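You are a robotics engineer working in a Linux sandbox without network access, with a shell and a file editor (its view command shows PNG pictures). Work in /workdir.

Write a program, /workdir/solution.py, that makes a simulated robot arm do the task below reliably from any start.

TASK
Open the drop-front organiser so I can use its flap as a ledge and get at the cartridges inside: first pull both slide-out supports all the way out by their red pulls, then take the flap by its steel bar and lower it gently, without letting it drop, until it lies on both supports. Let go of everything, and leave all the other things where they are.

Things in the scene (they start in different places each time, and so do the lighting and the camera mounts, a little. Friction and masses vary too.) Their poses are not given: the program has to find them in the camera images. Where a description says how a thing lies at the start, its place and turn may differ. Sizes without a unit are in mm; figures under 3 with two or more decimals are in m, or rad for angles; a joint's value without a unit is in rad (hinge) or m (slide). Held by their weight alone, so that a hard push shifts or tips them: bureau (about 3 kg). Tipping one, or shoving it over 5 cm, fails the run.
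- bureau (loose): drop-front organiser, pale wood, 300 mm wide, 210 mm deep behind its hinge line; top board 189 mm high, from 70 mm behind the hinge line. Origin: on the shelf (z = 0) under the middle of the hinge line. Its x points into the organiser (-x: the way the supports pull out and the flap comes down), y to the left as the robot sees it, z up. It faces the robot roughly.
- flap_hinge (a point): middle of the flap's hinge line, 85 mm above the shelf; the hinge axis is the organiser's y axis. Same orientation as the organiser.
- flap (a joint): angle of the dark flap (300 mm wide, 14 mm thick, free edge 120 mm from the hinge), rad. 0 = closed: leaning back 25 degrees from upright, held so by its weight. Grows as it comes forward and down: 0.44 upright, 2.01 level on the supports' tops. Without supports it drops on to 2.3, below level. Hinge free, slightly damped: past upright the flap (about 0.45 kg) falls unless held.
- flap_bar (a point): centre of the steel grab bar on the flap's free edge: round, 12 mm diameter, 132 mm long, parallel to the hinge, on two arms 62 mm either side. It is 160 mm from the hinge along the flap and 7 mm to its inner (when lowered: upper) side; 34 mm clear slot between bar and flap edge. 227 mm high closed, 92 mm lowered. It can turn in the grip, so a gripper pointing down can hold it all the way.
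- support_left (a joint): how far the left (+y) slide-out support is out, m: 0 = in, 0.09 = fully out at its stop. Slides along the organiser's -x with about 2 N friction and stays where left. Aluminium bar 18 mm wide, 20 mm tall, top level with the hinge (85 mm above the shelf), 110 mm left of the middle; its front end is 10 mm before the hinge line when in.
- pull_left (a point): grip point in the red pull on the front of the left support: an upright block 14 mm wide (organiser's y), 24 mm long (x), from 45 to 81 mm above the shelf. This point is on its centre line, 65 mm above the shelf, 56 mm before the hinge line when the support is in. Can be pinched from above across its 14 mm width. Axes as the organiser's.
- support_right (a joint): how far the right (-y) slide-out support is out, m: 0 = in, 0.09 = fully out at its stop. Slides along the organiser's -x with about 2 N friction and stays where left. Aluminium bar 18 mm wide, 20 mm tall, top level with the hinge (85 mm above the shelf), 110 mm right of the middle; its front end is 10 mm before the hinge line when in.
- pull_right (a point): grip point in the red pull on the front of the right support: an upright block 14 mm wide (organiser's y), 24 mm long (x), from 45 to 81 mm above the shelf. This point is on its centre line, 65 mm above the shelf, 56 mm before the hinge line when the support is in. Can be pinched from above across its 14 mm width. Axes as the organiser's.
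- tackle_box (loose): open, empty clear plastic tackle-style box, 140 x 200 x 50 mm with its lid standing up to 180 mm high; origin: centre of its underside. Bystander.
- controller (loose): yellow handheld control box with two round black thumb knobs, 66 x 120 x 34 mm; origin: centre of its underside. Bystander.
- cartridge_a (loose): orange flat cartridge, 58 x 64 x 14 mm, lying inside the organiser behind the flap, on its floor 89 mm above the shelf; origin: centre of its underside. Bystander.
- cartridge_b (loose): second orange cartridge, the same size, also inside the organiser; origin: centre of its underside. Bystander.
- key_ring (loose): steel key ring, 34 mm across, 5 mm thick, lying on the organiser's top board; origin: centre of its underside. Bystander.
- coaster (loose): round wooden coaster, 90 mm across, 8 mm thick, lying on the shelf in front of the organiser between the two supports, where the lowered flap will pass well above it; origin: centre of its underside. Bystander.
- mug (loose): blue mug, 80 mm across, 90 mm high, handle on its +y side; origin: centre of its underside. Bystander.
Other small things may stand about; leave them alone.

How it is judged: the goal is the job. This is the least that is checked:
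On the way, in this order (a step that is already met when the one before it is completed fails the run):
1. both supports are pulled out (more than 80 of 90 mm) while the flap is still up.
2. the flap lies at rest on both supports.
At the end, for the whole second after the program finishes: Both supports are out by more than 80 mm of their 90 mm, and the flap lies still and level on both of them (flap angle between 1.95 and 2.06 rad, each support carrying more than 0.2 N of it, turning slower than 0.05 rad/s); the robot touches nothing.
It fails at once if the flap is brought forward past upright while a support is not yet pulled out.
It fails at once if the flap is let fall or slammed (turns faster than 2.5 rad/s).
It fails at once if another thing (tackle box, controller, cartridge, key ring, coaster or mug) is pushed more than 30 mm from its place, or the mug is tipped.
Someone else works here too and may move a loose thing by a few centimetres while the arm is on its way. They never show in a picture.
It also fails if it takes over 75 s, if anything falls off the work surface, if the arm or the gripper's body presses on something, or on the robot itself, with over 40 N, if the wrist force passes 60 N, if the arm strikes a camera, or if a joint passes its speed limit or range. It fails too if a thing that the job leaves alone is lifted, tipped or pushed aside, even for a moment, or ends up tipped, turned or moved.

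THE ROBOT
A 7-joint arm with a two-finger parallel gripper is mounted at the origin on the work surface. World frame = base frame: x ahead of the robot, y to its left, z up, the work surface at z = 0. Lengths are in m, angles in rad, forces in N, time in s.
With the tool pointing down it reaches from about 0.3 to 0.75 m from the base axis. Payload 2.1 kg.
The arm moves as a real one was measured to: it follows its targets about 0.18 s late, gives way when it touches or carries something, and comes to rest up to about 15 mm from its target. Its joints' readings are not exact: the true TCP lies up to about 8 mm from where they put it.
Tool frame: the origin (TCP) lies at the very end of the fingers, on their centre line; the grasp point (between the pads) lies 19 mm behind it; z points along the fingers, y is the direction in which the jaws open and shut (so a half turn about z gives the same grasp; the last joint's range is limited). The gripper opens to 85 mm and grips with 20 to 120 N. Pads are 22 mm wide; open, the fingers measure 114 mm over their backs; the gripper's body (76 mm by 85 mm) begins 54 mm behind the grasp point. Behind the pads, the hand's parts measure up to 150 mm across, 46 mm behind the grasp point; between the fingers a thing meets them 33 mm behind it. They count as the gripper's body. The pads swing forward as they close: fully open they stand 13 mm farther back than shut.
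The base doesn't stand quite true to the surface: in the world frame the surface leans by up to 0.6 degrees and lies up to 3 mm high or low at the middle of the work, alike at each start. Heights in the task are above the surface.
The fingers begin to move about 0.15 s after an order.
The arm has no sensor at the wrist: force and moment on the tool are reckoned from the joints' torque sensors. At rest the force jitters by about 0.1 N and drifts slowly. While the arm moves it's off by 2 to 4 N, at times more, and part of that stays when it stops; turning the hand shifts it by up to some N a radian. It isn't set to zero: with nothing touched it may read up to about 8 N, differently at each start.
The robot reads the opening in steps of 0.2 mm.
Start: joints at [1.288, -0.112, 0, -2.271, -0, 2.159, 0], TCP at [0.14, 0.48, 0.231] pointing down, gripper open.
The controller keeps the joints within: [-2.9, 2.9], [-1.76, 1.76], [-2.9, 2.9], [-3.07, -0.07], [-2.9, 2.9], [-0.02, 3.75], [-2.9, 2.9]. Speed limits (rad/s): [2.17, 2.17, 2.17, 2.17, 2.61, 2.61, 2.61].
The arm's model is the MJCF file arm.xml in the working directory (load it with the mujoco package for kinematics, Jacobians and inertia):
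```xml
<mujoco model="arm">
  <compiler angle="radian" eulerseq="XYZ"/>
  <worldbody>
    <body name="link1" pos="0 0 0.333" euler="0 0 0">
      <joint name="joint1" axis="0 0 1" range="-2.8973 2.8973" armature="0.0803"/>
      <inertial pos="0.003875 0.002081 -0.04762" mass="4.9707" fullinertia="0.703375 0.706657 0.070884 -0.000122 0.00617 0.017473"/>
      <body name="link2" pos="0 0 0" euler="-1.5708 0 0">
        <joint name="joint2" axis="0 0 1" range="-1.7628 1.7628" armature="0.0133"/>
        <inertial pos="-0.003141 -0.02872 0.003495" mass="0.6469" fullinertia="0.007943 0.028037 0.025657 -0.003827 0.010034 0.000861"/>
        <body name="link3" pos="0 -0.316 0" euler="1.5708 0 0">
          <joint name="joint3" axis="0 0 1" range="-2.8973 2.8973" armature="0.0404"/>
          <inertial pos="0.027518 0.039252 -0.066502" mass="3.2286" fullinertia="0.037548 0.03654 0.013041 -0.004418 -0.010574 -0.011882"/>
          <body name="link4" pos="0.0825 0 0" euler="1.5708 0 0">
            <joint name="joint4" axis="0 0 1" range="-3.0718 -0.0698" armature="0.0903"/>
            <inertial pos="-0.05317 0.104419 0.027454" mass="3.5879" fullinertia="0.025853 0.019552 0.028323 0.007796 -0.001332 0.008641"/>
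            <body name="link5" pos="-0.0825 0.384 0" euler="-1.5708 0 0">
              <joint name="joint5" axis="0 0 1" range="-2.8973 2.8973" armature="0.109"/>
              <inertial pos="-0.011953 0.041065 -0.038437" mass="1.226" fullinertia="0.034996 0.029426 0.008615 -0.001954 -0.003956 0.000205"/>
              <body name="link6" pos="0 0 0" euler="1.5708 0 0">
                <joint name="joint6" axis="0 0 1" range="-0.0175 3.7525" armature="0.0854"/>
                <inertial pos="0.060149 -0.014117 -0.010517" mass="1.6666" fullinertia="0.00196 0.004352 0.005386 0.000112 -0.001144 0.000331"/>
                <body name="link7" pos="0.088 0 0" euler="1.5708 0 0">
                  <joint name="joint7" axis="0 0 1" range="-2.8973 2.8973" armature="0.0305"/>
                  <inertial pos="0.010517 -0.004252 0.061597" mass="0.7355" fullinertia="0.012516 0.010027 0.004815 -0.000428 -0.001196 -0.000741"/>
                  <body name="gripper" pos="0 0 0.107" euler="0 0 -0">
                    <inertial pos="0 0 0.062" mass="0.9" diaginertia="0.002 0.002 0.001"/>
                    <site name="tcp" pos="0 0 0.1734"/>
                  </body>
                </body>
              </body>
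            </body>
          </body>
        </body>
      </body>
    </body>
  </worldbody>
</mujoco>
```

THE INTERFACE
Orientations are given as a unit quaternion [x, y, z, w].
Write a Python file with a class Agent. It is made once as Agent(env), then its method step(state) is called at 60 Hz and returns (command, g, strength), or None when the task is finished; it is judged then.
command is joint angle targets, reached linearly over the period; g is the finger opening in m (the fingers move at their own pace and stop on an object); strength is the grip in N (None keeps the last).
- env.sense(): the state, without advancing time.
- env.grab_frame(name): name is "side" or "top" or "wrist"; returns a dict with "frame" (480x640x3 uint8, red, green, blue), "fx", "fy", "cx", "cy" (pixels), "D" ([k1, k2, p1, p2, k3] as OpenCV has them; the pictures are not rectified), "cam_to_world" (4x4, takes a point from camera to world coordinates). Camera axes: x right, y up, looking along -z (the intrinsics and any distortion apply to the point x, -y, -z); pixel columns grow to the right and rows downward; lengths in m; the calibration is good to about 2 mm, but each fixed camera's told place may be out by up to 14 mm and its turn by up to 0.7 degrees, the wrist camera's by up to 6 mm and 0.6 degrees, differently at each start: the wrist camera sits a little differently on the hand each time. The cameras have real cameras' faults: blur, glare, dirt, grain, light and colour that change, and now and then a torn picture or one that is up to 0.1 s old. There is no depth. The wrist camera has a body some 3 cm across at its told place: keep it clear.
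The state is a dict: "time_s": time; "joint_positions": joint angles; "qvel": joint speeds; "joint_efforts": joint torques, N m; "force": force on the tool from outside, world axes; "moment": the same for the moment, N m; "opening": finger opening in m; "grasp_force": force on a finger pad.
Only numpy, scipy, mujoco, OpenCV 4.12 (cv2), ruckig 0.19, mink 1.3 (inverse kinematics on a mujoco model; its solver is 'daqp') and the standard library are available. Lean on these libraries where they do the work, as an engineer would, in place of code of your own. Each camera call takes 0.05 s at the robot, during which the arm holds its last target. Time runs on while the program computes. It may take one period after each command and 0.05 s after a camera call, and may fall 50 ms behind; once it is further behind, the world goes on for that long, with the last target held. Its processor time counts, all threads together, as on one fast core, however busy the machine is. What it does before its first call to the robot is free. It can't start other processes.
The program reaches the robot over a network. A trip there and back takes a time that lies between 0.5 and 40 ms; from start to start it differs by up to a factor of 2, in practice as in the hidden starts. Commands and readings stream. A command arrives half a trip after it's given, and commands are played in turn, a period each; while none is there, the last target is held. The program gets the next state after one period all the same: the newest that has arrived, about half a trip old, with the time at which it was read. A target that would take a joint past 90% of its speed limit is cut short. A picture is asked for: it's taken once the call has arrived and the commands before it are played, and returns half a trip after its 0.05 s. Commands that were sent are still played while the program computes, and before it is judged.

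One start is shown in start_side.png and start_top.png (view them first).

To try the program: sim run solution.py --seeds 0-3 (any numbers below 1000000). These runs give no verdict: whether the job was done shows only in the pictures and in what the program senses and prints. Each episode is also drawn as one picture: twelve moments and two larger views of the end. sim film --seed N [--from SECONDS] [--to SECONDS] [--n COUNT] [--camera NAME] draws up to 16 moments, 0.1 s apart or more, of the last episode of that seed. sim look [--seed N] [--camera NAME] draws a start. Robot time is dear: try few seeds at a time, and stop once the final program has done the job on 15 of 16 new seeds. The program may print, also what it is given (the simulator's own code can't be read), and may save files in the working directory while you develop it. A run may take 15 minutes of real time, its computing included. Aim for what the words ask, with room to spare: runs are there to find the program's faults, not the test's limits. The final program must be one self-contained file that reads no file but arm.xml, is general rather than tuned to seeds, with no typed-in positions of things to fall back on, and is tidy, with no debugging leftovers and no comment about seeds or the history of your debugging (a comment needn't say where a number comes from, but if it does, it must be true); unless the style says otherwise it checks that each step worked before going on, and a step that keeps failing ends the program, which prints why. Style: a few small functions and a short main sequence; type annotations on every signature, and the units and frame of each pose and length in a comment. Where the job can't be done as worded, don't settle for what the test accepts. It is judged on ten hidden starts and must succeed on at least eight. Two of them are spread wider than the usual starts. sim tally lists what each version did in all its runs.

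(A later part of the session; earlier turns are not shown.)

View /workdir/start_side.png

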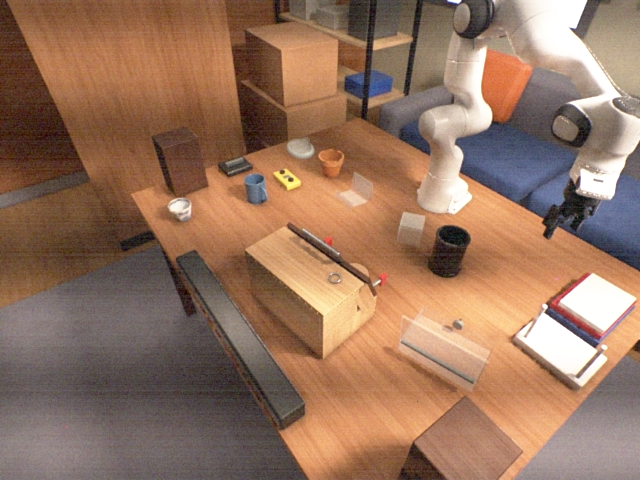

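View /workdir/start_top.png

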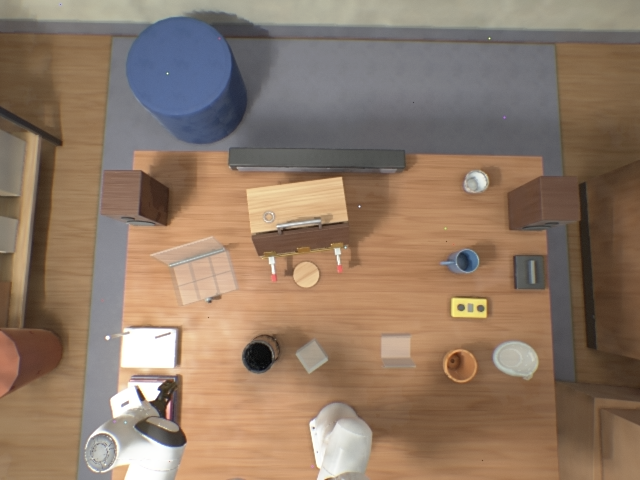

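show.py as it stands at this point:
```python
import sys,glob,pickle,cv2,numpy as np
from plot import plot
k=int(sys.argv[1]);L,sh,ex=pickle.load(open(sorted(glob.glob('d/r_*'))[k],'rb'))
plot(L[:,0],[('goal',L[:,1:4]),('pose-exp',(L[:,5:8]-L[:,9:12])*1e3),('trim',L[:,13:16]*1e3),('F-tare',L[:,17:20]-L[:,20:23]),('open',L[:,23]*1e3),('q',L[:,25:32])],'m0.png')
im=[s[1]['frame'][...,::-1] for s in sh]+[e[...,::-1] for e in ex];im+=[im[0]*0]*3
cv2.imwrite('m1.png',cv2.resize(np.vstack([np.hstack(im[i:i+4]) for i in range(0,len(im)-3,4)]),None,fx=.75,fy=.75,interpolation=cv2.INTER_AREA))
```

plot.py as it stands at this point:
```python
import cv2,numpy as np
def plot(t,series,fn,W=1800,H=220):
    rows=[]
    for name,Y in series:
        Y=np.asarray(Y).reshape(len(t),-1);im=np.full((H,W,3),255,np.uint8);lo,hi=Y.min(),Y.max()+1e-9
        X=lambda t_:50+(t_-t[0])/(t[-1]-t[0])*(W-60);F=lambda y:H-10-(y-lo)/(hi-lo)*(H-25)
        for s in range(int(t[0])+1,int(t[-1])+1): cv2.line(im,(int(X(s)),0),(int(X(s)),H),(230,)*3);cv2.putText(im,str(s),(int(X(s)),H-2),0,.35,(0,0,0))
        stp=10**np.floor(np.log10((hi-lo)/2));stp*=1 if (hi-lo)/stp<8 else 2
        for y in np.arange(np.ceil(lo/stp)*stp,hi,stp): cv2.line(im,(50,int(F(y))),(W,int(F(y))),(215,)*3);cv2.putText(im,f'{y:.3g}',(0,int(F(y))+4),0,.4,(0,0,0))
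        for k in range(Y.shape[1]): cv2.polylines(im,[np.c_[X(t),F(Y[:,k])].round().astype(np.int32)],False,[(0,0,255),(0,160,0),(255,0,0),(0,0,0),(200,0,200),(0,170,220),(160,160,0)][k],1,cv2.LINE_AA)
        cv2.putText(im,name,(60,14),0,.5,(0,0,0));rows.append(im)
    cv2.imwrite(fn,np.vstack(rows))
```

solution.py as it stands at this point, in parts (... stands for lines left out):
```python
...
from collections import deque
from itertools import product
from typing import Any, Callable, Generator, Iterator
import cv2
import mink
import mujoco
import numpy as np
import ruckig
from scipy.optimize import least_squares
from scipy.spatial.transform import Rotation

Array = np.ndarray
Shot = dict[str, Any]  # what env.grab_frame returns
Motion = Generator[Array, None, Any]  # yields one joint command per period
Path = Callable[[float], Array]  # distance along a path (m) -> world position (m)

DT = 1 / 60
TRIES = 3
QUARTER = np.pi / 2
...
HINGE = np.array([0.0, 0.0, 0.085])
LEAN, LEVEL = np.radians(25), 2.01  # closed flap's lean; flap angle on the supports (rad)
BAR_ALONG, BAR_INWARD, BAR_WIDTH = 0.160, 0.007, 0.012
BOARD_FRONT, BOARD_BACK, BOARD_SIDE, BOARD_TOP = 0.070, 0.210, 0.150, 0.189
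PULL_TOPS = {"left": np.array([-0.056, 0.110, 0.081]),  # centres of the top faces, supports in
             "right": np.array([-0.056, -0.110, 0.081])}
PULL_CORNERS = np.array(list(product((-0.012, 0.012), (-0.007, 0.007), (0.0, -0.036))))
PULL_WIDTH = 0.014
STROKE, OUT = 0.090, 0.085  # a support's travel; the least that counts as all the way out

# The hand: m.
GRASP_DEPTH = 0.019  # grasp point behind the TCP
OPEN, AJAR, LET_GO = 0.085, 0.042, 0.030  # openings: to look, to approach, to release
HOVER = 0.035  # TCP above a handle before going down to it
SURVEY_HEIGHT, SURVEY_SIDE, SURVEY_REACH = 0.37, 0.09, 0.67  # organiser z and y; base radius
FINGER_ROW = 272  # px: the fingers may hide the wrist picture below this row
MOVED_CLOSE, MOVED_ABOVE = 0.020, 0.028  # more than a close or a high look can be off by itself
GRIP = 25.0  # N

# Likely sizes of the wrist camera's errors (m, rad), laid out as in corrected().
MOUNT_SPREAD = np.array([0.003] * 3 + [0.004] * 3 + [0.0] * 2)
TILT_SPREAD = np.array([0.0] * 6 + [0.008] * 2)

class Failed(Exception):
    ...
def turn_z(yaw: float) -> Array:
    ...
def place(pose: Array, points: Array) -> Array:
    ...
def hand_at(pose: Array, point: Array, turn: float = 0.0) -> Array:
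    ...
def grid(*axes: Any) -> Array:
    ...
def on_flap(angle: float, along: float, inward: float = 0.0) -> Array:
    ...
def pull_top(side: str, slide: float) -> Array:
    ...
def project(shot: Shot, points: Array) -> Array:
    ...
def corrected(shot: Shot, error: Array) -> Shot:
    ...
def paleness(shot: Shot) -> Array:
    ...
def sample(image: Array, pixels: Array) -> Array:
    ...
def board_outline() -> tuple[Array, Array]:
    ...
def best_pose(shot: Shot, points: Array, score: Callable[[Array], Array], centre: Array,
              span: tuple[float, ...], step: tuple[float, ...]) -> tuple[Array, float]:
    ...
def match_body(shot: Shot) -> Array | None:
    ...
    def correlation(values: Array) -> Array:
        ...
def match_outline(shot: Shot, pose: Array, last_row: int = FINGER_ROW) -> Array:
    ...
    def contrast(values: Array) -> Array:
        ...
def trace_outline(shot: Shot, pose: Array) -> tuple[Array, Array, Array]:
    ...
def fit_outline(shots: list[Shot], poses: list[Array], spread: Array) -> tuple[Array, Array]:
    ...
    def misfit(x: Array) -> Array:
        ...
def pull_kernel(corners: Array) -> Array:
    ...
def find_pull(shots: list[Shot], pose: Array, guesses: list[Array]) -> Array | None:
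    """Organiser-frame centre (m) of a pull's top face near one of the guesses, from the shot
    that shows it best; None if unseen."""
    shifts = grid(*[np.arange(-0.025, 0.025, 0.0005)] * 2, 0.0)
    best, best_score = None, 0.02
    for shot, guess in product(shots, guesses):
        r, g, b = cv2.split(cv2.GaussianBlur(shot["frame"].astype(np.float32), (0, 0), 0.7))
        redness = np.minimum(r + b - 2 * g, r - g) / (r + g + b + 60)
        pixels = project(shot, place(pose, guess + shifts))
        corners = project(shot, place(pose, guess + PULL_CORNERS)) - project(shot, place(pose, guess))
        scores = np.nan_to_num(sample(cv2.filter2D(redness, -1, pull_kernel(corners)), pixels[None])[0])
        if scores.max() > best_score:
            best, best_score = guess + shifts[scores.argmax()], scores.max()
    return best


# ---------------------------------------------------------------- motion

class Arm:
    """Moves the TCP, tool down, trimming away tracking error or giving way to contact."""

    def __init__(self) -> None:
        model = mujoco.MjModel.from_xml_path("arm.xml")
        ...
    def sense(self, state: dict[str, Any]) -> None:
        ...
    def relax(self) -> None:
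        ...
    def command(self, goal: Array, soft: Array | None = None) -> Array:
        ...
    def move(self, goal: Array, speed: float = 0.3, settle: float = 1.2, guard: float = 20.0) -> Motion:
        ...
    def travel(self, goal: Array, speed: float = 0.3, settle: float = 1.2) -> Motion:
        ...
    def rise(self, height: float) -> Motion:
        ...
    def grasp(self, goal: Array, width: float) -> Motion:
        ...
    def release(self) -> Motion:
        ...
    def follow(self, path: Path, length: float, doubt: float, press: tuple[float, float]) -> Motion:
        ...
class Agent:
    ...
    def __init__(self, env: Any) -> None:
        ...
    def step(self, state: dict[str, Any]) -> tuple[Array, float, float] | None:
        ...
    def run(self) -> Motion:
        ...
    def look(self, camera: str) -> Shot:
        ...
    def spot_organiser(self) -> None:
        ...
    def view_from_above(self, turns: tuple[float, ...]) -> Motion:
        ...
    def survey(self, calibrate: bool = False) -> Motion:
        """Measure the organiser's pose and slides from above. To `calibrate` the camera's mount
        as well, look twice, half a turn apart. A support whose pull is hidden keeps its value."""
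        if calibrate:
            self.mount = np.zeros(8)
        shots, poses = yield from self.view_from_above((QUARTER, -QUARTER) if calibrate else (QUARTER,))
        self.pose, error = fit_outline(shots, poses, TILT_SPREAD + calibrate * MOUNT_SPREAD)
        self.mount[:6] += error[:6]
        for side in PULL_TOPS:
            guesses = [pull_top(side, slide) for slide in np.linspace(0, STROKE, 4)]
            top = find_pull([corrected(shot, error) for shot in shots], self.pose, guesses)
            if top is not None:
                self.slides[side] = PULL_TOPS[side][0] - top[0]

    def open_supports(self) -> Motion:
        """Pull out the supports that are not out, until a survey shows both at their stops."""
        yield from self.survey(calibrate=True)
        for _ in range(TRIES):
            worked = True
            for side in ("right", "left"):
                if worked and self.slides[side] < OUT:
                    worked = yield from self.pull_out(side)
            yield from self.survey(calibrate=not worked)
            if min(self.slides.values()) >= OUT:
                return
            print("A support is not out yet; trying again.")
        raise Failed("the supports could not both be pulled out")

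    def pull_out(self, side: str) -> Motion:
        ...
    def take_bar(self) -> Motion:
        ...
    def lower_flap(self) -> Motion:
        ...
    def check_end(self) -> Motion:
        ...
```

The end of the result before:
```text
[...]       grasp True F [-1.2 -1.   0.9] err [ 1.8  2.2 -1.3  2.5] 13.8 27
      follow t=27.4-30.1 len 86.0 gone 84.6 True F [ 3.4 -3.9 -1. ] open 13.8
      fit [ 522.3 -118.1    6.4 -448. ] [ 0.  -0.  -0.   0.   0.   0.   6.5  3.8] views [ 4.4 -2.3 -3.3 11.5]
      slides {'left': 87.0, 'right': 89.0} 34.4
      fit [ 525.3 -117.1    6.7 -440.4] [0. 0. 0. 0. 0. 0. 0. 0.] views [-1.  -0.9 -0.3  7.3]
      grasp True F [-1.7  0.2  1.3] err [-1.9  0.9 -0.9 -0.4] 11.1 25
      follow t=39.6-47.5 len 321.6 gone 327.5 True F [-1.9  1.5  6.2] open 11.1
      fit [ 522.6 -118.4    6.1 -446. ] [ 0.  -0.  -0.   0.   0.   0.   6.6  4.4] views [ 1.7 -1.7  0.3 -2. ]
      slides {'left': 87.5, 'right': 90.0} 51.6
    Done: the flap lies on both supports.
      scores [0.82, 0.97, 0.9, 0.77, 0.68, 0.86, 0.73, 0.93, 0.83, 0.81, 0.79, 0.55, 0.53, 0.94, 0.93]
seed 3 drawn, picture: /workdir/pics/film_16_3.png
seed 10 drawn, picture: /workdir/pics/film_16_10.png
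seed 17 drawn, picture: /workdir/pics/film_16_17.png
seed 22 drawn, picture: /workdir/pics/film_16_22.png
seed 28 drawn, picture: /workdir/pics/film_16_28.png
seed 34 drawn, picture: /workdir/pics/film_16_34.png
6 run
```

```bash
cd /workdir; python - <<'E'
s=open('solution.py').read()
def R(a,b):
    global s
    assert s.count(a)==1,a
    s=s.replace(a,b)
def B(a,b,new):
    global s
    i=s.index(a);j=s.index(b,i) if b else len(s)
    s=s[:i]+new+s[j:]
B('''        for side in PULL_TOPS:
            guesses''',"    def open_supports",'''        self.slides |= read_slides([corrected(shot, error) for shot in shots], self.pose)

''')
R("# ---------------------------------------------------------------- motion",'''def read_slides(shots: list[Shot], pose: Array) -> dict[str, float]:
    """How far out (m) the supports are whose pulls can be seen. Only their place relative to
    the board counts here, so the tilt is left almost free."""
    pose, error = fit_outline(shots, [pose] * len(shots), 4 * TILT_SPREAD)
    shots = [corrected(shot, error) for shot in shots]
    tops = {side: find_pull(shots, pose, [pull_top(side, s) for s in np.linspace(0, STROKE, 4)])
            for side in PULL_TOPS}
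    return {side: PULL_TOPS[side][0] - top[0] for side, top in tops.items() if top is not None}


# ---------------------------------------------------------------- motion''')
open('solution.py','w').write(s)
E
cat > t6.py <<'E'
import sys,glob,pickle,time
import solution as S
from solution import *
np.set_printoptions(precision=1,suppress=True,linewidth=220)
rng=np.random.default_rng(1);ls=S.least_squares;cnt=[]
def L2(*a,**k):
    r=ls(*a,**k);cnt.append(int(np.sum(np.abs(r.fun[:-9])<1)));return r
S.least_squares=L2
def spoil(s):
    f=s['frame'].astype(np.float32);Y,X=np.mgrid[:480,:640]
    g=lambda r:np.exp(-((X-rng.uniform(150,500))**2+(Y-rng.uniform(30,280))**2)/2/r**2)[...,None]
    f=f*rng.uniform(.6,1.4)*rng.uniform(.88,1.12,3)+g(90)*rng.uniform(0,140)
    for _ in range(2): a=.7*g(22);f=f*(1-a)+a*np.array([110,105,120])
    f=cv2.GaussianBlur(f,(0,0),rng.uniform(.3,1.3))+rng.normal(0,5,f.shape)
    return {**s,'frame':f.clip(0,255).astype(np.uint8)}
def high(s,p):
    f,e=fit_outline([s],[match_outline(s,p)],TILT_SPREAD);d=read_slides([corrected(s,e)],f);return np.r_[f[[0,1,3]],d.get('left',np.nan),d.get('right',np.nan)]*1e3
def bar(s,p): return place(fit_outline([s],[match_outline(s,p)],np.zeros(8))[0],on_flap(0,.16,.007))*1e3
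def T(f,*a):
    try: return f(*a)
    except Failed: return np.nan
for f in sorted(glob.glob('d/r_*'))[2:]:
    L,sh,ex=pickle.load(open(f,'rb'));cnt.clear()
    h=high(*sh[-3][1:3]);b=bar(*sh[-2][1:3]);h2=high(*sh[-1][1:3]);print(h[3:],h2[3:],'inl',cnt)
    print('   high',np.array([np.abs(T(high,spoil(sh[-3][1]),sh[-3][2])-h)[[0,1,3,4]].max() for _ in range(6)]),'bar',np.array([np.abs(T(bar,spoil(sh[-2][1]),sh[-2][2])-b).max() for _ in range(6)]),end=' ')
    s,p=sh[-4][1:3];g=[pull_top('left',.012)];t=find_pull([s],p,g);r=[find_pull([spoil(s)],p,g) for _ in range(6)];print('pull',np.array([np.nan if x is None else np.abs(x-t).max()*1e3 for x in r]))
E
python t6.py; sim film --seed 28 --from 24 --to 33 --n 6 --camera top
```

```text
[89. 90.] [89.  90.5] inl [54, 54, 29, 54, 54]
   high [1.  0.7 3.5 0.6 0.5 1.5] bar [0.9 0.2 0.8 0.3 0.2 0.5] pull [0.5 1.  0.5 0.  0.5 0. ]
[93.  92.5] [91.5 92.5] inl [44, 44, 30, 51, 45]
   high [0.5 0.6 0.5 2.  0.5 0.5] bar [0.4 0.2 0.4 0.3 0.1 0.4] pull [0.  0.5 1.  0.  0.5 0.5]
[90.  90.5] [88.5 90. ] inl [54, 44, 29, 54, 54]
   high [1.  1.  1.  0.5 1.  1. ] bar [0.6 0.4 0.4 0.6 0.4 0.9] pull [0.  0.5 0.5 0.5 0.5 0. ]
[88.5 89. ] [90.5 92. ] inl [54, 44, 29, 53, 53]
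   high [0.5 0.5 1.5 1.  1.5 0.5] bar [0.6 0.7 0.4 0.9 0.2 0.3] pull [1.  0.  0.5 0.  0.5 0.5]
[92.  93.5] [89.5 92.5] inl [54, 54, 29, 49, 52]
   high [1.  0.9 0.9 2.  3.5 0.5] bar [1.3 1.1 0.4 0.7 0.4 1.2] pull [0.5 0.5 0.  8.  0.5 0.5]
[92.  92.5] [91.  92.5] inl [54, 54, 29, 53, 54]
   high [ 2.5  2.   0.7  2.5  1.5 98.5] bar [0.8 0.5 0.4 1.  1.2 1.4] pull [0.5 0.5 0.5 0.5 0.5 0. ]
[90.5 92. ] [89.  91.5] inl [54, 54, 29, 52, 52]
   high [1.  2.  1.5 1.5 2.5 3. ] bar [0.6 0.2 0.3 0.3 0.1 0.5] pull [0.  0.  0.5 0.  0.5 0. ]
[91.  92.5] [88. 90.] inl [44, 44, 30, 53, 46]
   high [0.5 0.5 0.7 1.8 2.  1. ] bar [0.5 0.1 0.4 0.5 0.4 0.4] pull [0.5 0.5 1.  0.5 0.  0.5]
[89.  90.5] [87.5 89. ] inl [54, 47, 29, 54, 54]
   high [0.5 0.5 1.5 1.  0.3 1. ] bar [0.4 0.2 0.1 0.3 0.6 0.6] pull [0.5 0.5 0.5 0.5 1.  0. ]
[88. 89.] [89. 91.] inl [44, 44, 29, 54, 54]
   high [3.  1.3 1.1 2.5 2.  2. ] bar [0.1 0.2 0.5 0.4 0.6 0.6] pull [0.5 0.  0.5 0.5 0.5 0.5]
picture: /workdir/pics/part_1_28.png
```

View /workdir/pics/part_1_28.png

```bash
cd /workdir; python show.py -3 >/dev/null; sed -n '/^# -* the job/,$p' solution.py
```

View /workdir/m0.png

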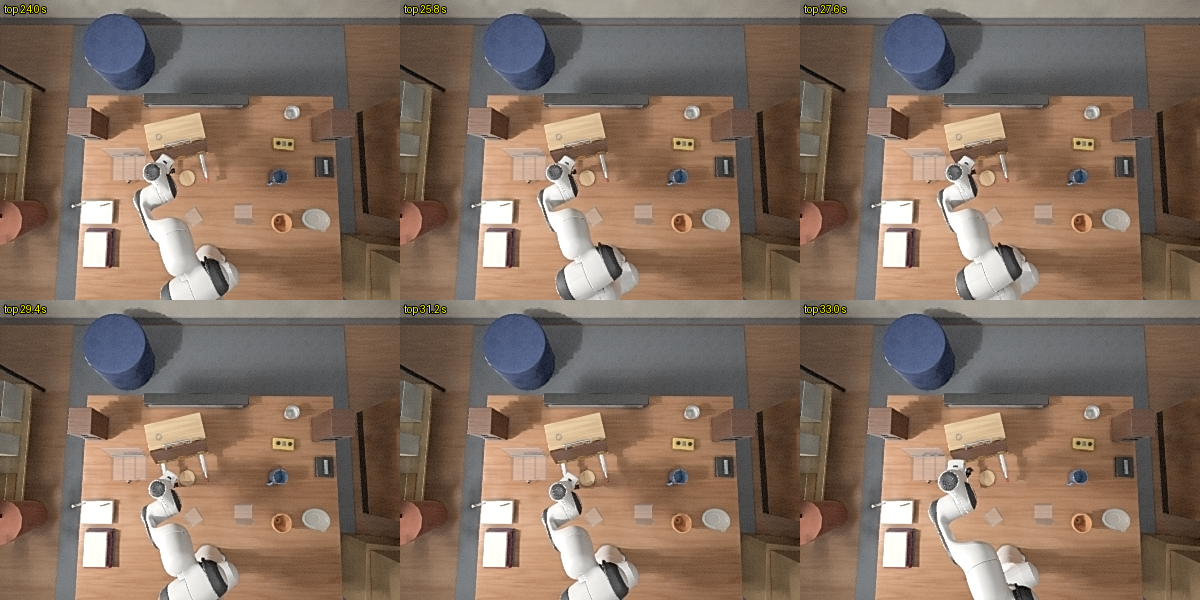

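```text
# ---------------------------------------------------------------- the job

class Agent:
    """Runs the job, one control period per call of step."""

    def __init__(self, env: Any) -> None:
        self.env, self.arm = env, Arm()
        self.pose = np.zeros(4)  # the organiser's, world frame
        self.mount = np.zeros(8)  # the wrist camera's mounting error, see corrected()
        self.slides = dict.fromkeys(PULL_TOPS, 0.0)  # how far each support is out, m
        self.job: Iterator[Array] = self.run()

    def step(self, state: dict[str, Any]) -> tuple[Array, float, float] | None:
        """The next command, or None once the job is done or given up."""
        self.arm.sense(state)
        try:
            return next(self.job), self.arm.opening, GRIP
        except StopIteration:
            print("Done: the flap lies on both supports.")
        except Failed as reason:
            print(f"Stopped: {reason}.")
        return None

    def run(self) -> Motion:
        """The main sequence."""
        self.arm.relax()
        self.spot_organiser()
        yield from self.arm.rise(0.1)
        yield from self.open_supports()
        yield from self.take_bar()
        yield from self.lower_flap()
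        yield from self.check_end()

    def look(self, camera: str) -> Shot:
        """The median of three pictures, which removes a torn one and some of the grain."""
        shots = [self.env.grab_frame(camera) for _ in range(3)]
        a, b, c = (shot["frame"] for shot in shots)
        shot = {**shots[1], "frame": np.clip(c, np.minimum(a, b), np.maximum(a, b))}
        return corrected(shot, self.mount) if camera == "wrist" else shot

    def spot_organiser(self) -> None:
        """Find the organiser roughly with the top camera."""
        for _ in range(TRIES):
            shot = self.look("top")
            pose = match_body(shot)
            if pose is not None:
                self.pose = match_outline(shot, pose, len(shot["frame"]))
                return
        raise Failed("the top camera does not show the organiser")

    def view_from_above(self, turns: tuple[float, ...]) -> Motion:
        """Wrist shots of board and pulls, one per turn (+-QUARTER) of the hand, and the rough
        pose in each. Starts afresh whenever the organiser is not where it was expected."""
        self.arm.opening = OPEN
        for _ in range(TRIES + 1):
            shots, poses = [], []
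            for turn in turns:
                before = self.pose
                goal = hand_at(before, np.array([0.0, np.sign(turn) * SURVEY_SIDE, SURVEY_HEIGHT]), turn)
                goal[:2] *= min(1.0, SURVEY_REACH / np.linalg.norm(goal[:2]))
                yield from self.arm.travel(goal, settle=0.7)
                shots.append(self.look("wrist"))
                self.pose = match_outline(shots[-1], before)
                poses.append(self.pose)
                if np.linalg.norm((self.pose - before) * [1, 1, 1, BOARD_BACK]) > MOVED_ABOVE:
                    break
            else:
                return shots, poses
        raise Failed("the organiser is never where it was last seen")

    def survey(self, calibrate: bool = False) -> Motion:
        """Measure the organiser's pose and slides from above. To `calibrate` the camera's mount
        as well, look twice, half a turn apart. A support whose pull is hidden keeps its value."""
        if calibrate:
            self.mount = np.zeros(8)
        shots, poses = yield from self.view_from_above((QUARTER, -QUARTER) if calibrate else (QUARTER,))
        self.pose, error = fit_outline(shots, poses, TILT_SPREAD + calibrate * MOUNT_SPREAD)
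        self.mount[:6] += error[:6]
        self.slides |= read_slides([corrected(shot, error) for shot in shots], self.pose)

    def open_supports(self) -> Motion:
        """Pull out the supports that are not out, until a survey shows both at their stops."""
        yield from self.survey(calibrate=True)
        for _ in range(TRIES):
            worked = True
            for side in ("right", "left"):
                if worked and self.slides[side] < OUT:
                    worked = yield from self.pull_out(side)
            yield from self.survey(calibrate=not worked)
            if min(self.slides.values()) >= OUT:
                return
            print("A support is not out yet; trying again.")
        raise Failed("the supports could not both be pulled out")

    def pull_out(self, side: str) -> Motion:
        """Pinch one pull and draw it to its stop. Returns whether that worked."""
        arm, expected = self.arm, pull_top(side, self.slides[side])
        arm.opening = AJAR
        yield from arm.travel(hand_at(self.pose, expected + [0, 0, HOVER]), settle=0.8)
        top = find_pull([self.look("wrist")], self.pose, [expected])
        if top is None or np.linalg.norm(top - expected) > MOVED_CLOSE:
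            return False
        if not (yield from arm.grasp(hand_at(self.pose, top - [0, 0, 0.012 + GRASP_DEPTH]), PULL_WIDTH)):
            return False
        length, doubt = STROKE - self.slides[side], 0.008
        gone, stopped = yield from arm.follow(
            lambda s: place(self.pose, pull_top(side, s)), length, doubt, press=(0.002, 1.0))
        yield from arm.release()
        yield from arm.rise(0.07)
        if stopped and gone > length - doubt:
            self.slides[side] = STROKE
        return self.slides[side] == STROKE

    def take_bar(self) -> Motion:
        """Grip the bar from above, after a close look to see that the organiser is still there."""
        bar = on_flap(0.0, BAR_ALONG, BAR_INWARD)
        for _ in range(TRIES):
            self.arm.opening = AJAR
            yield from self.arm.travel(hand_at(self.pose, bar + [0, 0, HOVER], QUARTER), settle=0.8)
            shot = self.look("wrist")
            pose, _ = fit_outline([shot], [match_outline(shot, self.pose)], np.zeros(8))
            if np.linalg.norm(place(pose, bar) - place(self.pose, bar)) < MOVED_CLOSE:
                goal = hand_at(pose, bar - [0, 0, GRASP_DEPTH], QUARTER)
                if (yield from self.arm.grasp(goal, BAR_WIDTH)):
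                    return
            print("The bar was not taken; looking again.")
            yield from self.survey(calibrate=True)
        raise Failed("the flap's bar could not be gripped")

    def lower_flap(self) -> Motion:
        """Lead the bar round the hinge until the supports take the flap, and only then let go."""
        length, doubt = LEVEL * BAR_ALONG, 0.018  # m of arc; the bar may roll along the pads
        gone, stopped = yield from self.arm.follow(
            lambda s: place(self.pose, on_flap(s / BAR_ALONG, BAR_ALONG, BAR_INWARD)),
            length, doubt, press=(0.003, 3.0))
        if not stopped or gone < length - doubt:
            raise Failed(f"the flap did not land on the supports (hand at {gone / BAR_ALONG:.2f} rad)")
        yield from self.arm.release()
        yield from self.arm.rise(0.07)

    def check_end(self) -> Motion:
        """Stand clear and see that the supports are still out."""
        yield from self.survey()
        if min(self.slides.values()) < OUT:
            raise Failed("a support is no longer seen all the way out")
```

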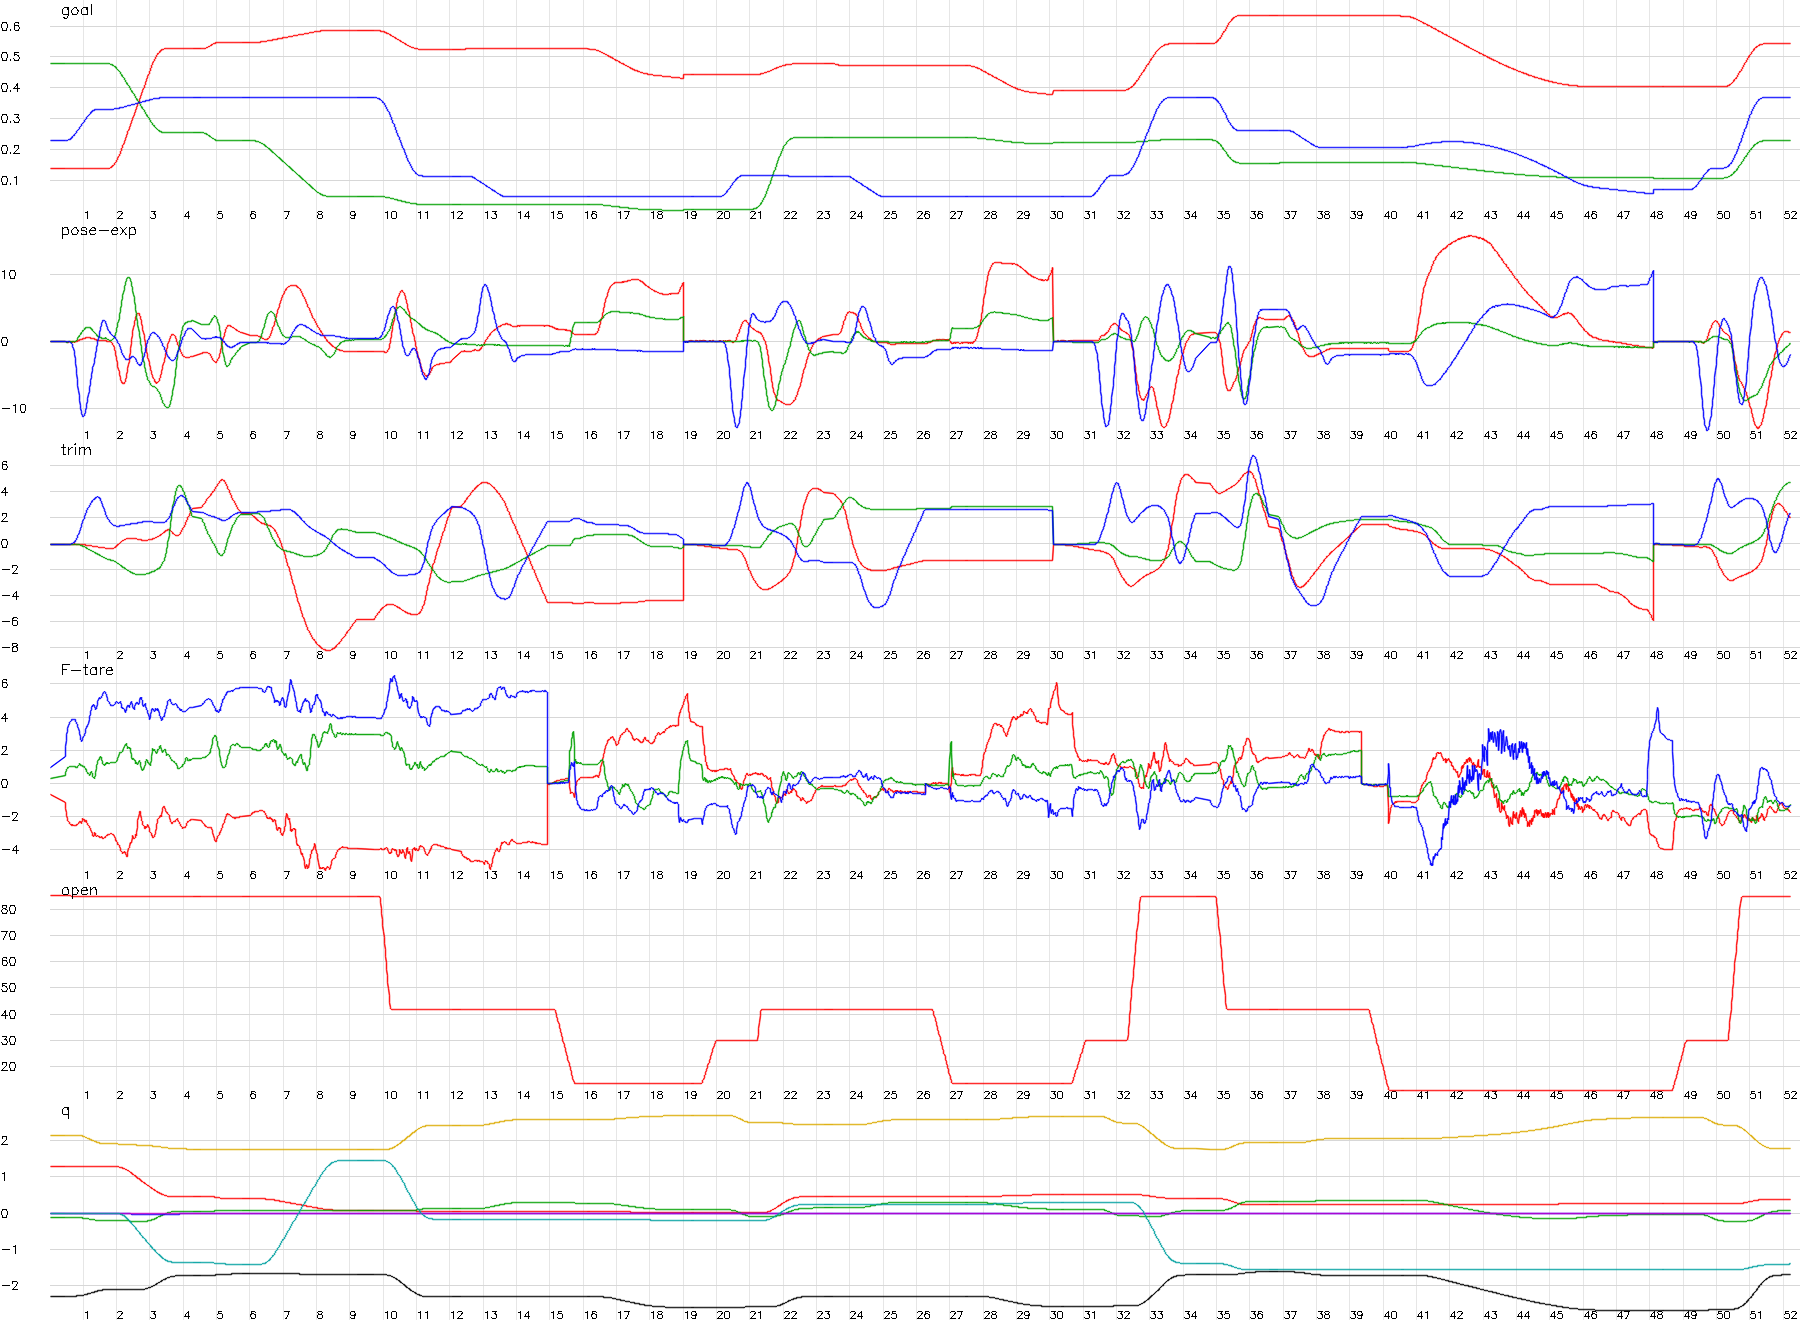

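```bash
cd /workdir; cat > t7.py <<'E'
import glob,pickle,numpy as np,solution as S
from solution import *
from plot import plot
np.set_printoptions(precision=3,suppress=True,linewidth=200)
A=[];B=[];src=open('solution.py').read().replace('best_score = None, 0.02','best_score = None, -1').replace('    return best\n','    return best_score\n');ns={};exec(src,ns)
for f in sorted(glob.glob('d/r_*'))[2:]:
    L,sh,ex=pickle.load(open(f,'rb'))
    j=np.flatnonzero((np.diff(L[:,3])>.003)&(L[1:,23]<.012))[-1];W=L[j-150:j+1]
    A.append((W[:,7]-W[:,11])*1e3);B.append(W[:,19]-W[:,22])
    s,p=sh[-3][1:3];p,e=fit_outline([s],[match_outline(s,p)],TILT_SPREAD);s=corrected(s,e)
    print(np.array([ns['find_pull']([s],p,[pull_top(k,x)]) for k in PULL_TOPS for x in (0,.03,.09)]))
A=np.array(A).T;B=np.array(B).T;t=np.arange(151)/60
plot(t,[('lag',A[:,:5]),('lag',A[:,5:]),('Fz',B[:,:5]),('Fz',B[:,5:])],'m0.png',W=1200)
E
python t7.py
```

View /workdir/m0.png

```text
[0.016 0.016 0.12  0.021 0.014 0.174]
[0.02  0.021 0.184 0.016 0.021 0.247]
[0.023 0.022 0.164 0.022 0.024 0.156]
[0.027 0.029 0.112 0.028 0.029 0.151]
[0.019 0.02  0.124 0.037 0.039 0.192]
[0.024 0.026 0.128 0.029 0.027 0.151]
[0.019 0.018 0.136 0.029 0.029 0.144]
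[0.018 0.026 0.09  0.018 0.019 0.128]
[0.016 0.015 0.166 0.023 0.017 0.186]
[0.023 0.025 0.146 0.024 0.026 0.185]
```

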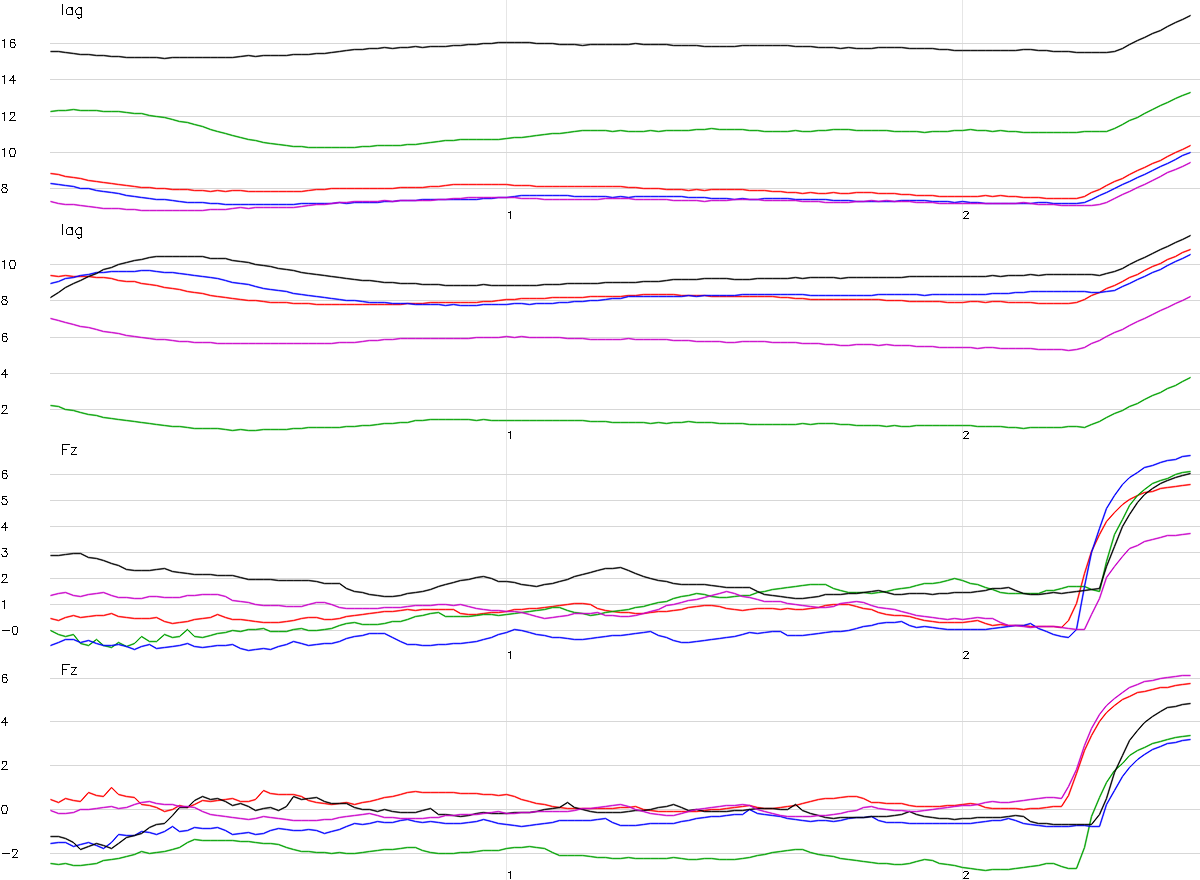

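```bash
cd /workdir; python - <<'E'
s=open('solution.py').read()
def R(a,b):
    global s
    assert s.count(a)==1,a
    s=s.replace(a,b)
R("best_score = None, 0.02","best_score = None, 0.045")
R('''        """Stand clear and see that the supports are still out."""
''','''        """Stand clear and see that the supports are still out, if there is time."""
        if self.arm.state["time_s"] > LAST_LOOK:
            print("No time is left for a last look at the supports.")
            return
''')
R("TRIES = 3\n","TRIES = 3\nLAST_LOOK = 69.0  # s: a survey begun later might overrun the 75 s allowed\n")
R('''print("Done: the flap lies on both supports.")''','''left, right = (1000 * self.slides[side] for side in PULL_TOPS)
            print(f"Done: the flap lies on the supports, seen {left:.0f} and {right:.0f} mm out.")''')
R("Shot = dict[str, Any]","Shot = dict[str, Any]")
R("  # more than a close or a high look can be off by itself","  # a close or a high look this far off: it was moved")
R("top - [0, 0, 0.012 + GRASP_DEPTH]","top - [0, 0, PINCH_DEPTH + GRASP_DEPTH]")
R("PULL_WIDTH = 0.014\n","PULL_WIDTH, PINCH_DEPTH = 0.014, 0.012  # across the jaws; grasp point below the top face\n")
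R("""        if not (yield from arm.grasp(hand_at(self.pose, top - [0, 0, PINCH_DEPTH + GRASP_DEPTH]), PULL_WIDTH)):
""","""        goal = hand_at(self.pose, top - [0, 0, PINCH_DEPTH + GRASP_DEPTH])
        if not (yield from arm.grasp(goal, PULL_WIDTH)):
""")
R("length, doubt = STROKE - self.slides[side], 0.008","length, doubt = STROKE - self.slides[side], 0.008  # m")
open('solution.py','w').write(s)
E
cat > inj1.py <<'E'

_B=Agent
class Agent(_B):
    def pull_out(s,side):
        if not hasattr(s,'a'): s.a=1;s.pose=s.pose+[.02,-.03,0,.08]
        return (yield from super().pull_out(side))
    def take_bar(s):
        s.pose=s.pose+[-.03,.02,0,-.08]
        yield from super().take_bar()
E
cat > inj2.py <<'E'

_B=Agent
class Agent(_B):
    def __init__(s,env):
        super().__init__(env);g=s.arm.grasp;n=[0]
        def grasp(goal,w):
            n[0]+=1
            if n[0]==1: goal=goal+np.r_[turn_z(goal[3])@[0,.022,0],0]
            return (yield from g(goal,w))
        s.arm.grasp=grasp
    def spot_organiser(s):
        super().spot_organiser();s.pose=s.pose+[-.03,.035,0,.1]
E
cat solution.py devtail.py inj1.py > dev1.py; cat solution.py devtail.py inj2.py > dev2.py; sim run dev1.py --seeds 13;  sim run dev2.py --seeds 27
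```

```text
seed 13: ran (70.71 s, 0.98 s of it while the program computed)
  peaks (forces smoothed over 0.04 s; joint_speed as a share of its limit): {'wrist_N': 6.06, 'joint_speed': 0.68}
  printed:
      top [630.  48.   0. 240.]
      fit [619.4  33.    2.4 208. ] [-3.9  0.9 -2.3  1.1 -0.3  0.1 13.   5.4] views [ 0.6 -3.  -2.4  7.   8.6 -5.  -2.4  7. ]
      fit [618.3  38.2   3.  202.7] [-0.  -0.  -0.   0.  -0.  -0.  12.   2.6] views [ 1.2 -5.2 -0.6  5.4  1.2 -5.2 -0.6  5.4]
      slides {'left': 13.5, 'right': 16.5} 7.9
      pull None
      fit [620.   32.5   4.3 207.2] [-5.2  0.2 -1.9  0.1 -3.8 -1.  14.3  4. ] views [-0.6 -9.5 -1.9 15.9  7.4 -3.5 -1.9  5.9]
      fit [619.1  37.9   4.6 202.2] [-0.  -0.   0.  -0.   0.  -0.  12.   1.6] views [ 0.9 -5.3 -0.4  5.   0.9 -5.3 -0.4  5. ]
      slides {'left': 13.5, 'right': 15.0} 18.2
    A support is not out yet; trying again.
      pull [ 1.5 -2.   0. ]
      grasp True F [-1.7  0.8  0.6] err [0.7 3.1 0.4 6.5] 13.8 26
      follow t=24.9-27.9 len 75.0 gone 77.2 True F [3.2 2.9 0.5] open 13.8
      pull [-3.5 -1.   0. ]
      grasp True F [-0.3  0.2 -1. ] err [ 0.2  3.6 -1.2  4.2] 13.8 27
      follow t=36.2-38.9 len 76.5 gone 76.4 True F [ 3.5  1.2 -2. ] open 13.8
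      fit [620.2  28.9   5.4 214.1] [-0.  -0.   0.   0.   0.   0.   7.4  2.7] views [ 1.8 -0.4 -1.1 -6.9]
      fit [619.9  35.9   5.1 209.1] [-0.  -0.  -0.   0.   0.  -0.  15.   0.7] views [ 0.3 -7.   0.3  5. ]
      slides {'left': 91.0, 'right': 91.5} 43.1
      fit [620.4  29.7   5.4 225.7] [0. 0. 0. 0. 0. 0. 0. 0.] views [-0.2 -0.8 -0.   3.4]
    The bar was not taken; looking again.
      fit [620.6  31.9   5.8 210. ] [-5.2  0.  -0.4 -1.  -4.  -1.1 14.3  2.7] views [-0.4 -6.9 -0.4  4.1  5.6 -4.9 -0.4  4.1]
      fit [619.3  36.6   5.6 205.8] [ 0.   0.   0.   0.  -0.  -0.  10.   3.3] views [ 1.3 -4.7  0.2  4.3  1.3 -4.7  0.2  4.3]
      slides {'left': 89.0, 'right': 92.0} 52.2
      fit [620.1  31.4   7.1 218.8] [0. 0. 0. 0. 0. 0. 0. 0.] views [ 0.6 -1.5 -1.3  6.3]
      grasp True F [-0.4 -0.2 -0.2] err [-1.6 -0.2  0.4  1.3] 10.8 25
      follow t=59.9-67.4 len 321.6 gone 320.5 True F [-3.3 -0.5  6.5] open 10.8
    No time is left for a last look at the supports.
    Done: the flap lies on the supports, seen 89 and 92 mm out.
      scores [0.94, 0.96, 0.86, 0.74, 0.73, 0.92, 0.88, 0.81, 0.81, 0.91, 0.85, 0.92, 0.91, 0.91, 0.91, 0.55, 0.55, 0.75, 0.74, 0.91, 0.88, 0.91, 0.9, 0.55, 0.54]
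seed 13 drawn, picture: /workdir/pics/film_17_13.png
1 run
seed 27: ran (62.74 s, 0.79 s of it while the program computed)
  peaks (forces smoothed over 0.04 s; joint_speed as a share of its limit): {'wrist_N': 14.28, 'joint_speed': 0.68}
  printed:
      top [ 596.  -16.    0. -455.]
      fit [ 586.5  -17.9    0.7 -476.4] [-4.7 -0.3 -0.9  3.3  0.1  0.2 15.  10. ] views [-0.5 -3.1 -0.7  1.4  9.5 -9.1 -0.7  1.4]
      fit [ 583.9  -13.9   -1.1 -478.8] [-0.   0.   0.  -0.  -0.  -0.  10.5  8.3] views [ 2.6 -4.   1.8  2.5  2.6 -4.   1.8  2.5]
      slides {'left': -0.5, 'right': 24.0} 9.5
      pull [5.5 0.  0. ]
      grasp False F [-3.1 -1.8 -0.1] err [ 1.2 -1.5 52.8  1.4] 42.1 0
      fit [ 586.3  -18.1    1.  -476.9] [-4.9 -0.5 -0.5  3.  -0.9 -0.1 14.7 10.7] views [ 0.1 -3.9 -0.3  0.5  8.1 -9.9 -0.3  0.5]
      fit [ 582.3  -12.2   -2.  -480.7] [ 0.   0.   0.  -0.   0.   0.  14.9 13.9] views [ 4.1 -5.9  3.   3.8  4.1 -5.9  3.   3.8]
      slides {'left': 1.5, 'right': 22.0} 20.1
    A support is not out yet; trying again.
      pull [6.5 0.  0. ]
      grasp True F [ 1.1  1.9 -0. ] err [ 2.2  0.7 -0.   4.8] 13.8 25
      follow t=26.2-29.2 len 68.0 gone 72.0 True F [ 3.9 -2.  -1.1] open 13.8
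      pull [0.5 0.5 0. ]
      grasp True F [-0.1 -0.9  1. ] err [2.1 1.1 1.5 0.9] 13.8 27
      follow t=36.4-39.5 len 88.5 gone 89.6 True F [ 3.4 -3.   0.8] open 13.8
      fit [ 586.1  -21.8    3.9 -469.9] [-0.  -0.  -0.   0.   0.  -0.   5.6  6.7] views [ 4.2 -4.3 -2.9  3.1]
      fit [ 586.7  -18.2    4.1 -472. ] [-0.   0.   0.   0.   0.   0.   9.3 -2.5] views [-0.5 -3.7 -0.2  2.1]
      slides {'left': 86.0, 'right': 88.0} 43.8
      fit [ 589.8  -20.4    3.4 -466.3] [0. 0. 0. 0. 0. 0. 0. 0.] views [ 0.3  0.5  0.5 -3.6]
      grasp True F [-3.1  1.9  1.2] err [-2.1  1.2 -0.3  2.8] 11.1 25
      follow t=49.1-57.0 len 321.6 gone 324.9 True F [-3.1  0.4  7.6] open 11.1
      fit [ 586.6  -21.2    3.6 -468.2] [ 0.  -0.   0.   0.   0.   0.   6.8  6.6] views [ 1.6 -2.6  0.3 -1.7]
      fit [ 584.   -18.6    1.8 -468.8] [ 0.   0.  -0.   0.  -0.  -0.   7.6  7.6] views [ 2.5 -2.7  1.8  0.6]
      slides {'left': 88.0, 'right': 91.0} 61.0
    Done: the flap lies on the supports, seen 88 and 91 mm out.
      scores [0.85, 0.97, 0.88, 0.72, 0.69, 0.99, 0.94, 0.98, 0.96, 0.99, 0.96, 0.98, 0.96, 0.93, 0.96, 0.54, 0.53, 0.96, 0.95]
seed 27 drawn, picture: /workdir/pics/film_18_27.png
1 run
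```

```bash
cd /workdir; python - <<'E'
s=open('solution.py').read()
def R(a,b):
    global s
    assert s.count(a)==1,a
    s=s.replace(a,b)
R("STROKE, OUT = 0.090, 0.085  # a support's travel; the least that counts as all the way out","STROKE, OUT = 0.090, 0.084  # a support's travel; the least it may seem to be at its stop")
R("""        for _ in range(TRIES):
            worked = True""","""        for attempt in range(TRIES):
            worked = True""")
R("self.pull_out(side)","self.pull_out(side, trust_survey=attempt > 0)")
R('''    def pull_out(self, side: str) -> Motion:
        """Pinch one pull and draw it to its stop. Returns whether that worked."""''','''    def pull_out(self, side: str, trust_survey: bool) -> Motion:
        """Pinch one pull and draw it to its stop. Returns whether that worked. With
        `trust_survey`, go on even if the pull does not show in the close look."""''')
R("""        if top is None or np.linalg""","""        if top is None and trust_survey:
            top = expected
        if top is None or np.linalg""")
R('''        yield from self.arm.release()
        yield from self.arm.rise(0.07)

    def check''','''        print(f"The flap landed with the hand at {gone / BAR_ALONG:.2f} rad.")
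        yield from self.arm.release()
        yield from self.arm.rise(0.07)

    def check''')
open('solution.py','w').write(s)
E
sim run solution.py --seeds 1000-1007
```

```text
seed 1000: ran (49.79 s, 0.66 s of it while the program computed)
  peaks (forces smoothed over 0.04 s; joint_speed as a share of its limit): {'wrist_N': 9.33, 'joint_speed': 0.68}
  printed:
    The flap landed with the hand at 2.02 rad.
    Done: the flap lies on the supports, seen 89 and 91 mm out.
seed 1001: ran (51.38 s, 0.53 s of it while the program computed)
  peaks (forces smoothed over 0.04 s; joint_speed as a share of its limit): {'wrist_N': 6.15, 'joint_speed': 0.68}
  printed:
    The flap landed with the hand at 2.02 rad.
    Done: the flap lies on the supports, seen 90 and 91 mm out.
seed 1002: ran (49.96 s, 0.62 s of it while the program computed)
  peaks (forces smoothed over 0.04 s; joint_speed as a share of its limit): {'wrist_N': 7.22, 'joint_speed': 0.67}
  printed:
    The flap landed with the hand at 2.04 rad.
    Done: the flap lies on the supports, seen 89 and 91 mm out.
seed 1003: ran (51.2 s, 0.68 s of it while the program computed)
  peaks (forces smoothed over 0.04 s; joint_speed as a share of its limit): {'wrist_N': 6.24, 'joint_speed': 0.68}
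  printed:
    The flap landed with the hand at 2.02 rad.
    Done: the flap lies on the supports, seen 90 and 92 mm out.
seed 1004: ran (49.81 s, 0.56 s of it while the program computed)
  peaks (forces smoothed over 0.04 s; joint_speed as a share of its limit): {'wrist_N': 9.65, 'joint_speed': 0.68}
  printed:
    The flap landed with the hand at 2.04 rad.
    Done: the flap lies on the supports, seen 87 and 89 mm out.
seed 1005: ran (53.48 s, 0.64 s of it while the program computed)
  peaks (forces smoothed over 0.04 s; joint_speed as a share of its limit): {'wrist_N': 9.16, 'joint_speed': 0.68}
  printed:
    The flap landed with the hand at 2.05 rad.
    Done: the flap lies on the supports, seen 87 and 86 mm out.
seed 1006: ran (50.75 s, 0.7 s of it while the program computed)
  peaks (forces smoothed over 0.04 s; joint_speed as a share of its limit): {'wrist_N': 8.84, 'joint_speed': 0.68}
  printed:
    The flap landed with the hand at 2.05 rad.
    Done: the flap lies on the supports, seen 88 and 92 mm out.
seed 1007: ran (50.41 s, 0.61 s of it while the program computed)
  peaks (forces smoothed over 0.04 s; joint_speed as a share of its limit): {'wrist_N': 7.76, 'joint_speed': 0.68}
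  printed:
    The flap landed with the hand at 2.05 rad.
    Done: the flap lies on the supports, seen 90 and 93 mm out.
seed 1000 drawn, picture: /workdir/pics/film_26_1000.png
seed 1001 drawn, picture: /workdir/pics/film_26_1001.png
seed 1002 drawn, picture: /workdir/pics/film_26_1002.png
seed 1003 drawn, picture: /workdir/pics/film_26_1003.png
seed 1004 drawn, picture: /workdir/pics/film_26_1004.png
seed 1005 drawn, picture: /workdir/pics/film_26_1005.png
seed 1006 drawn, picture: /workdir/pics/film_26_1006.png
seed 1007 drawn, picture: /workdir/pics/film_26_1007.png
8 run
```

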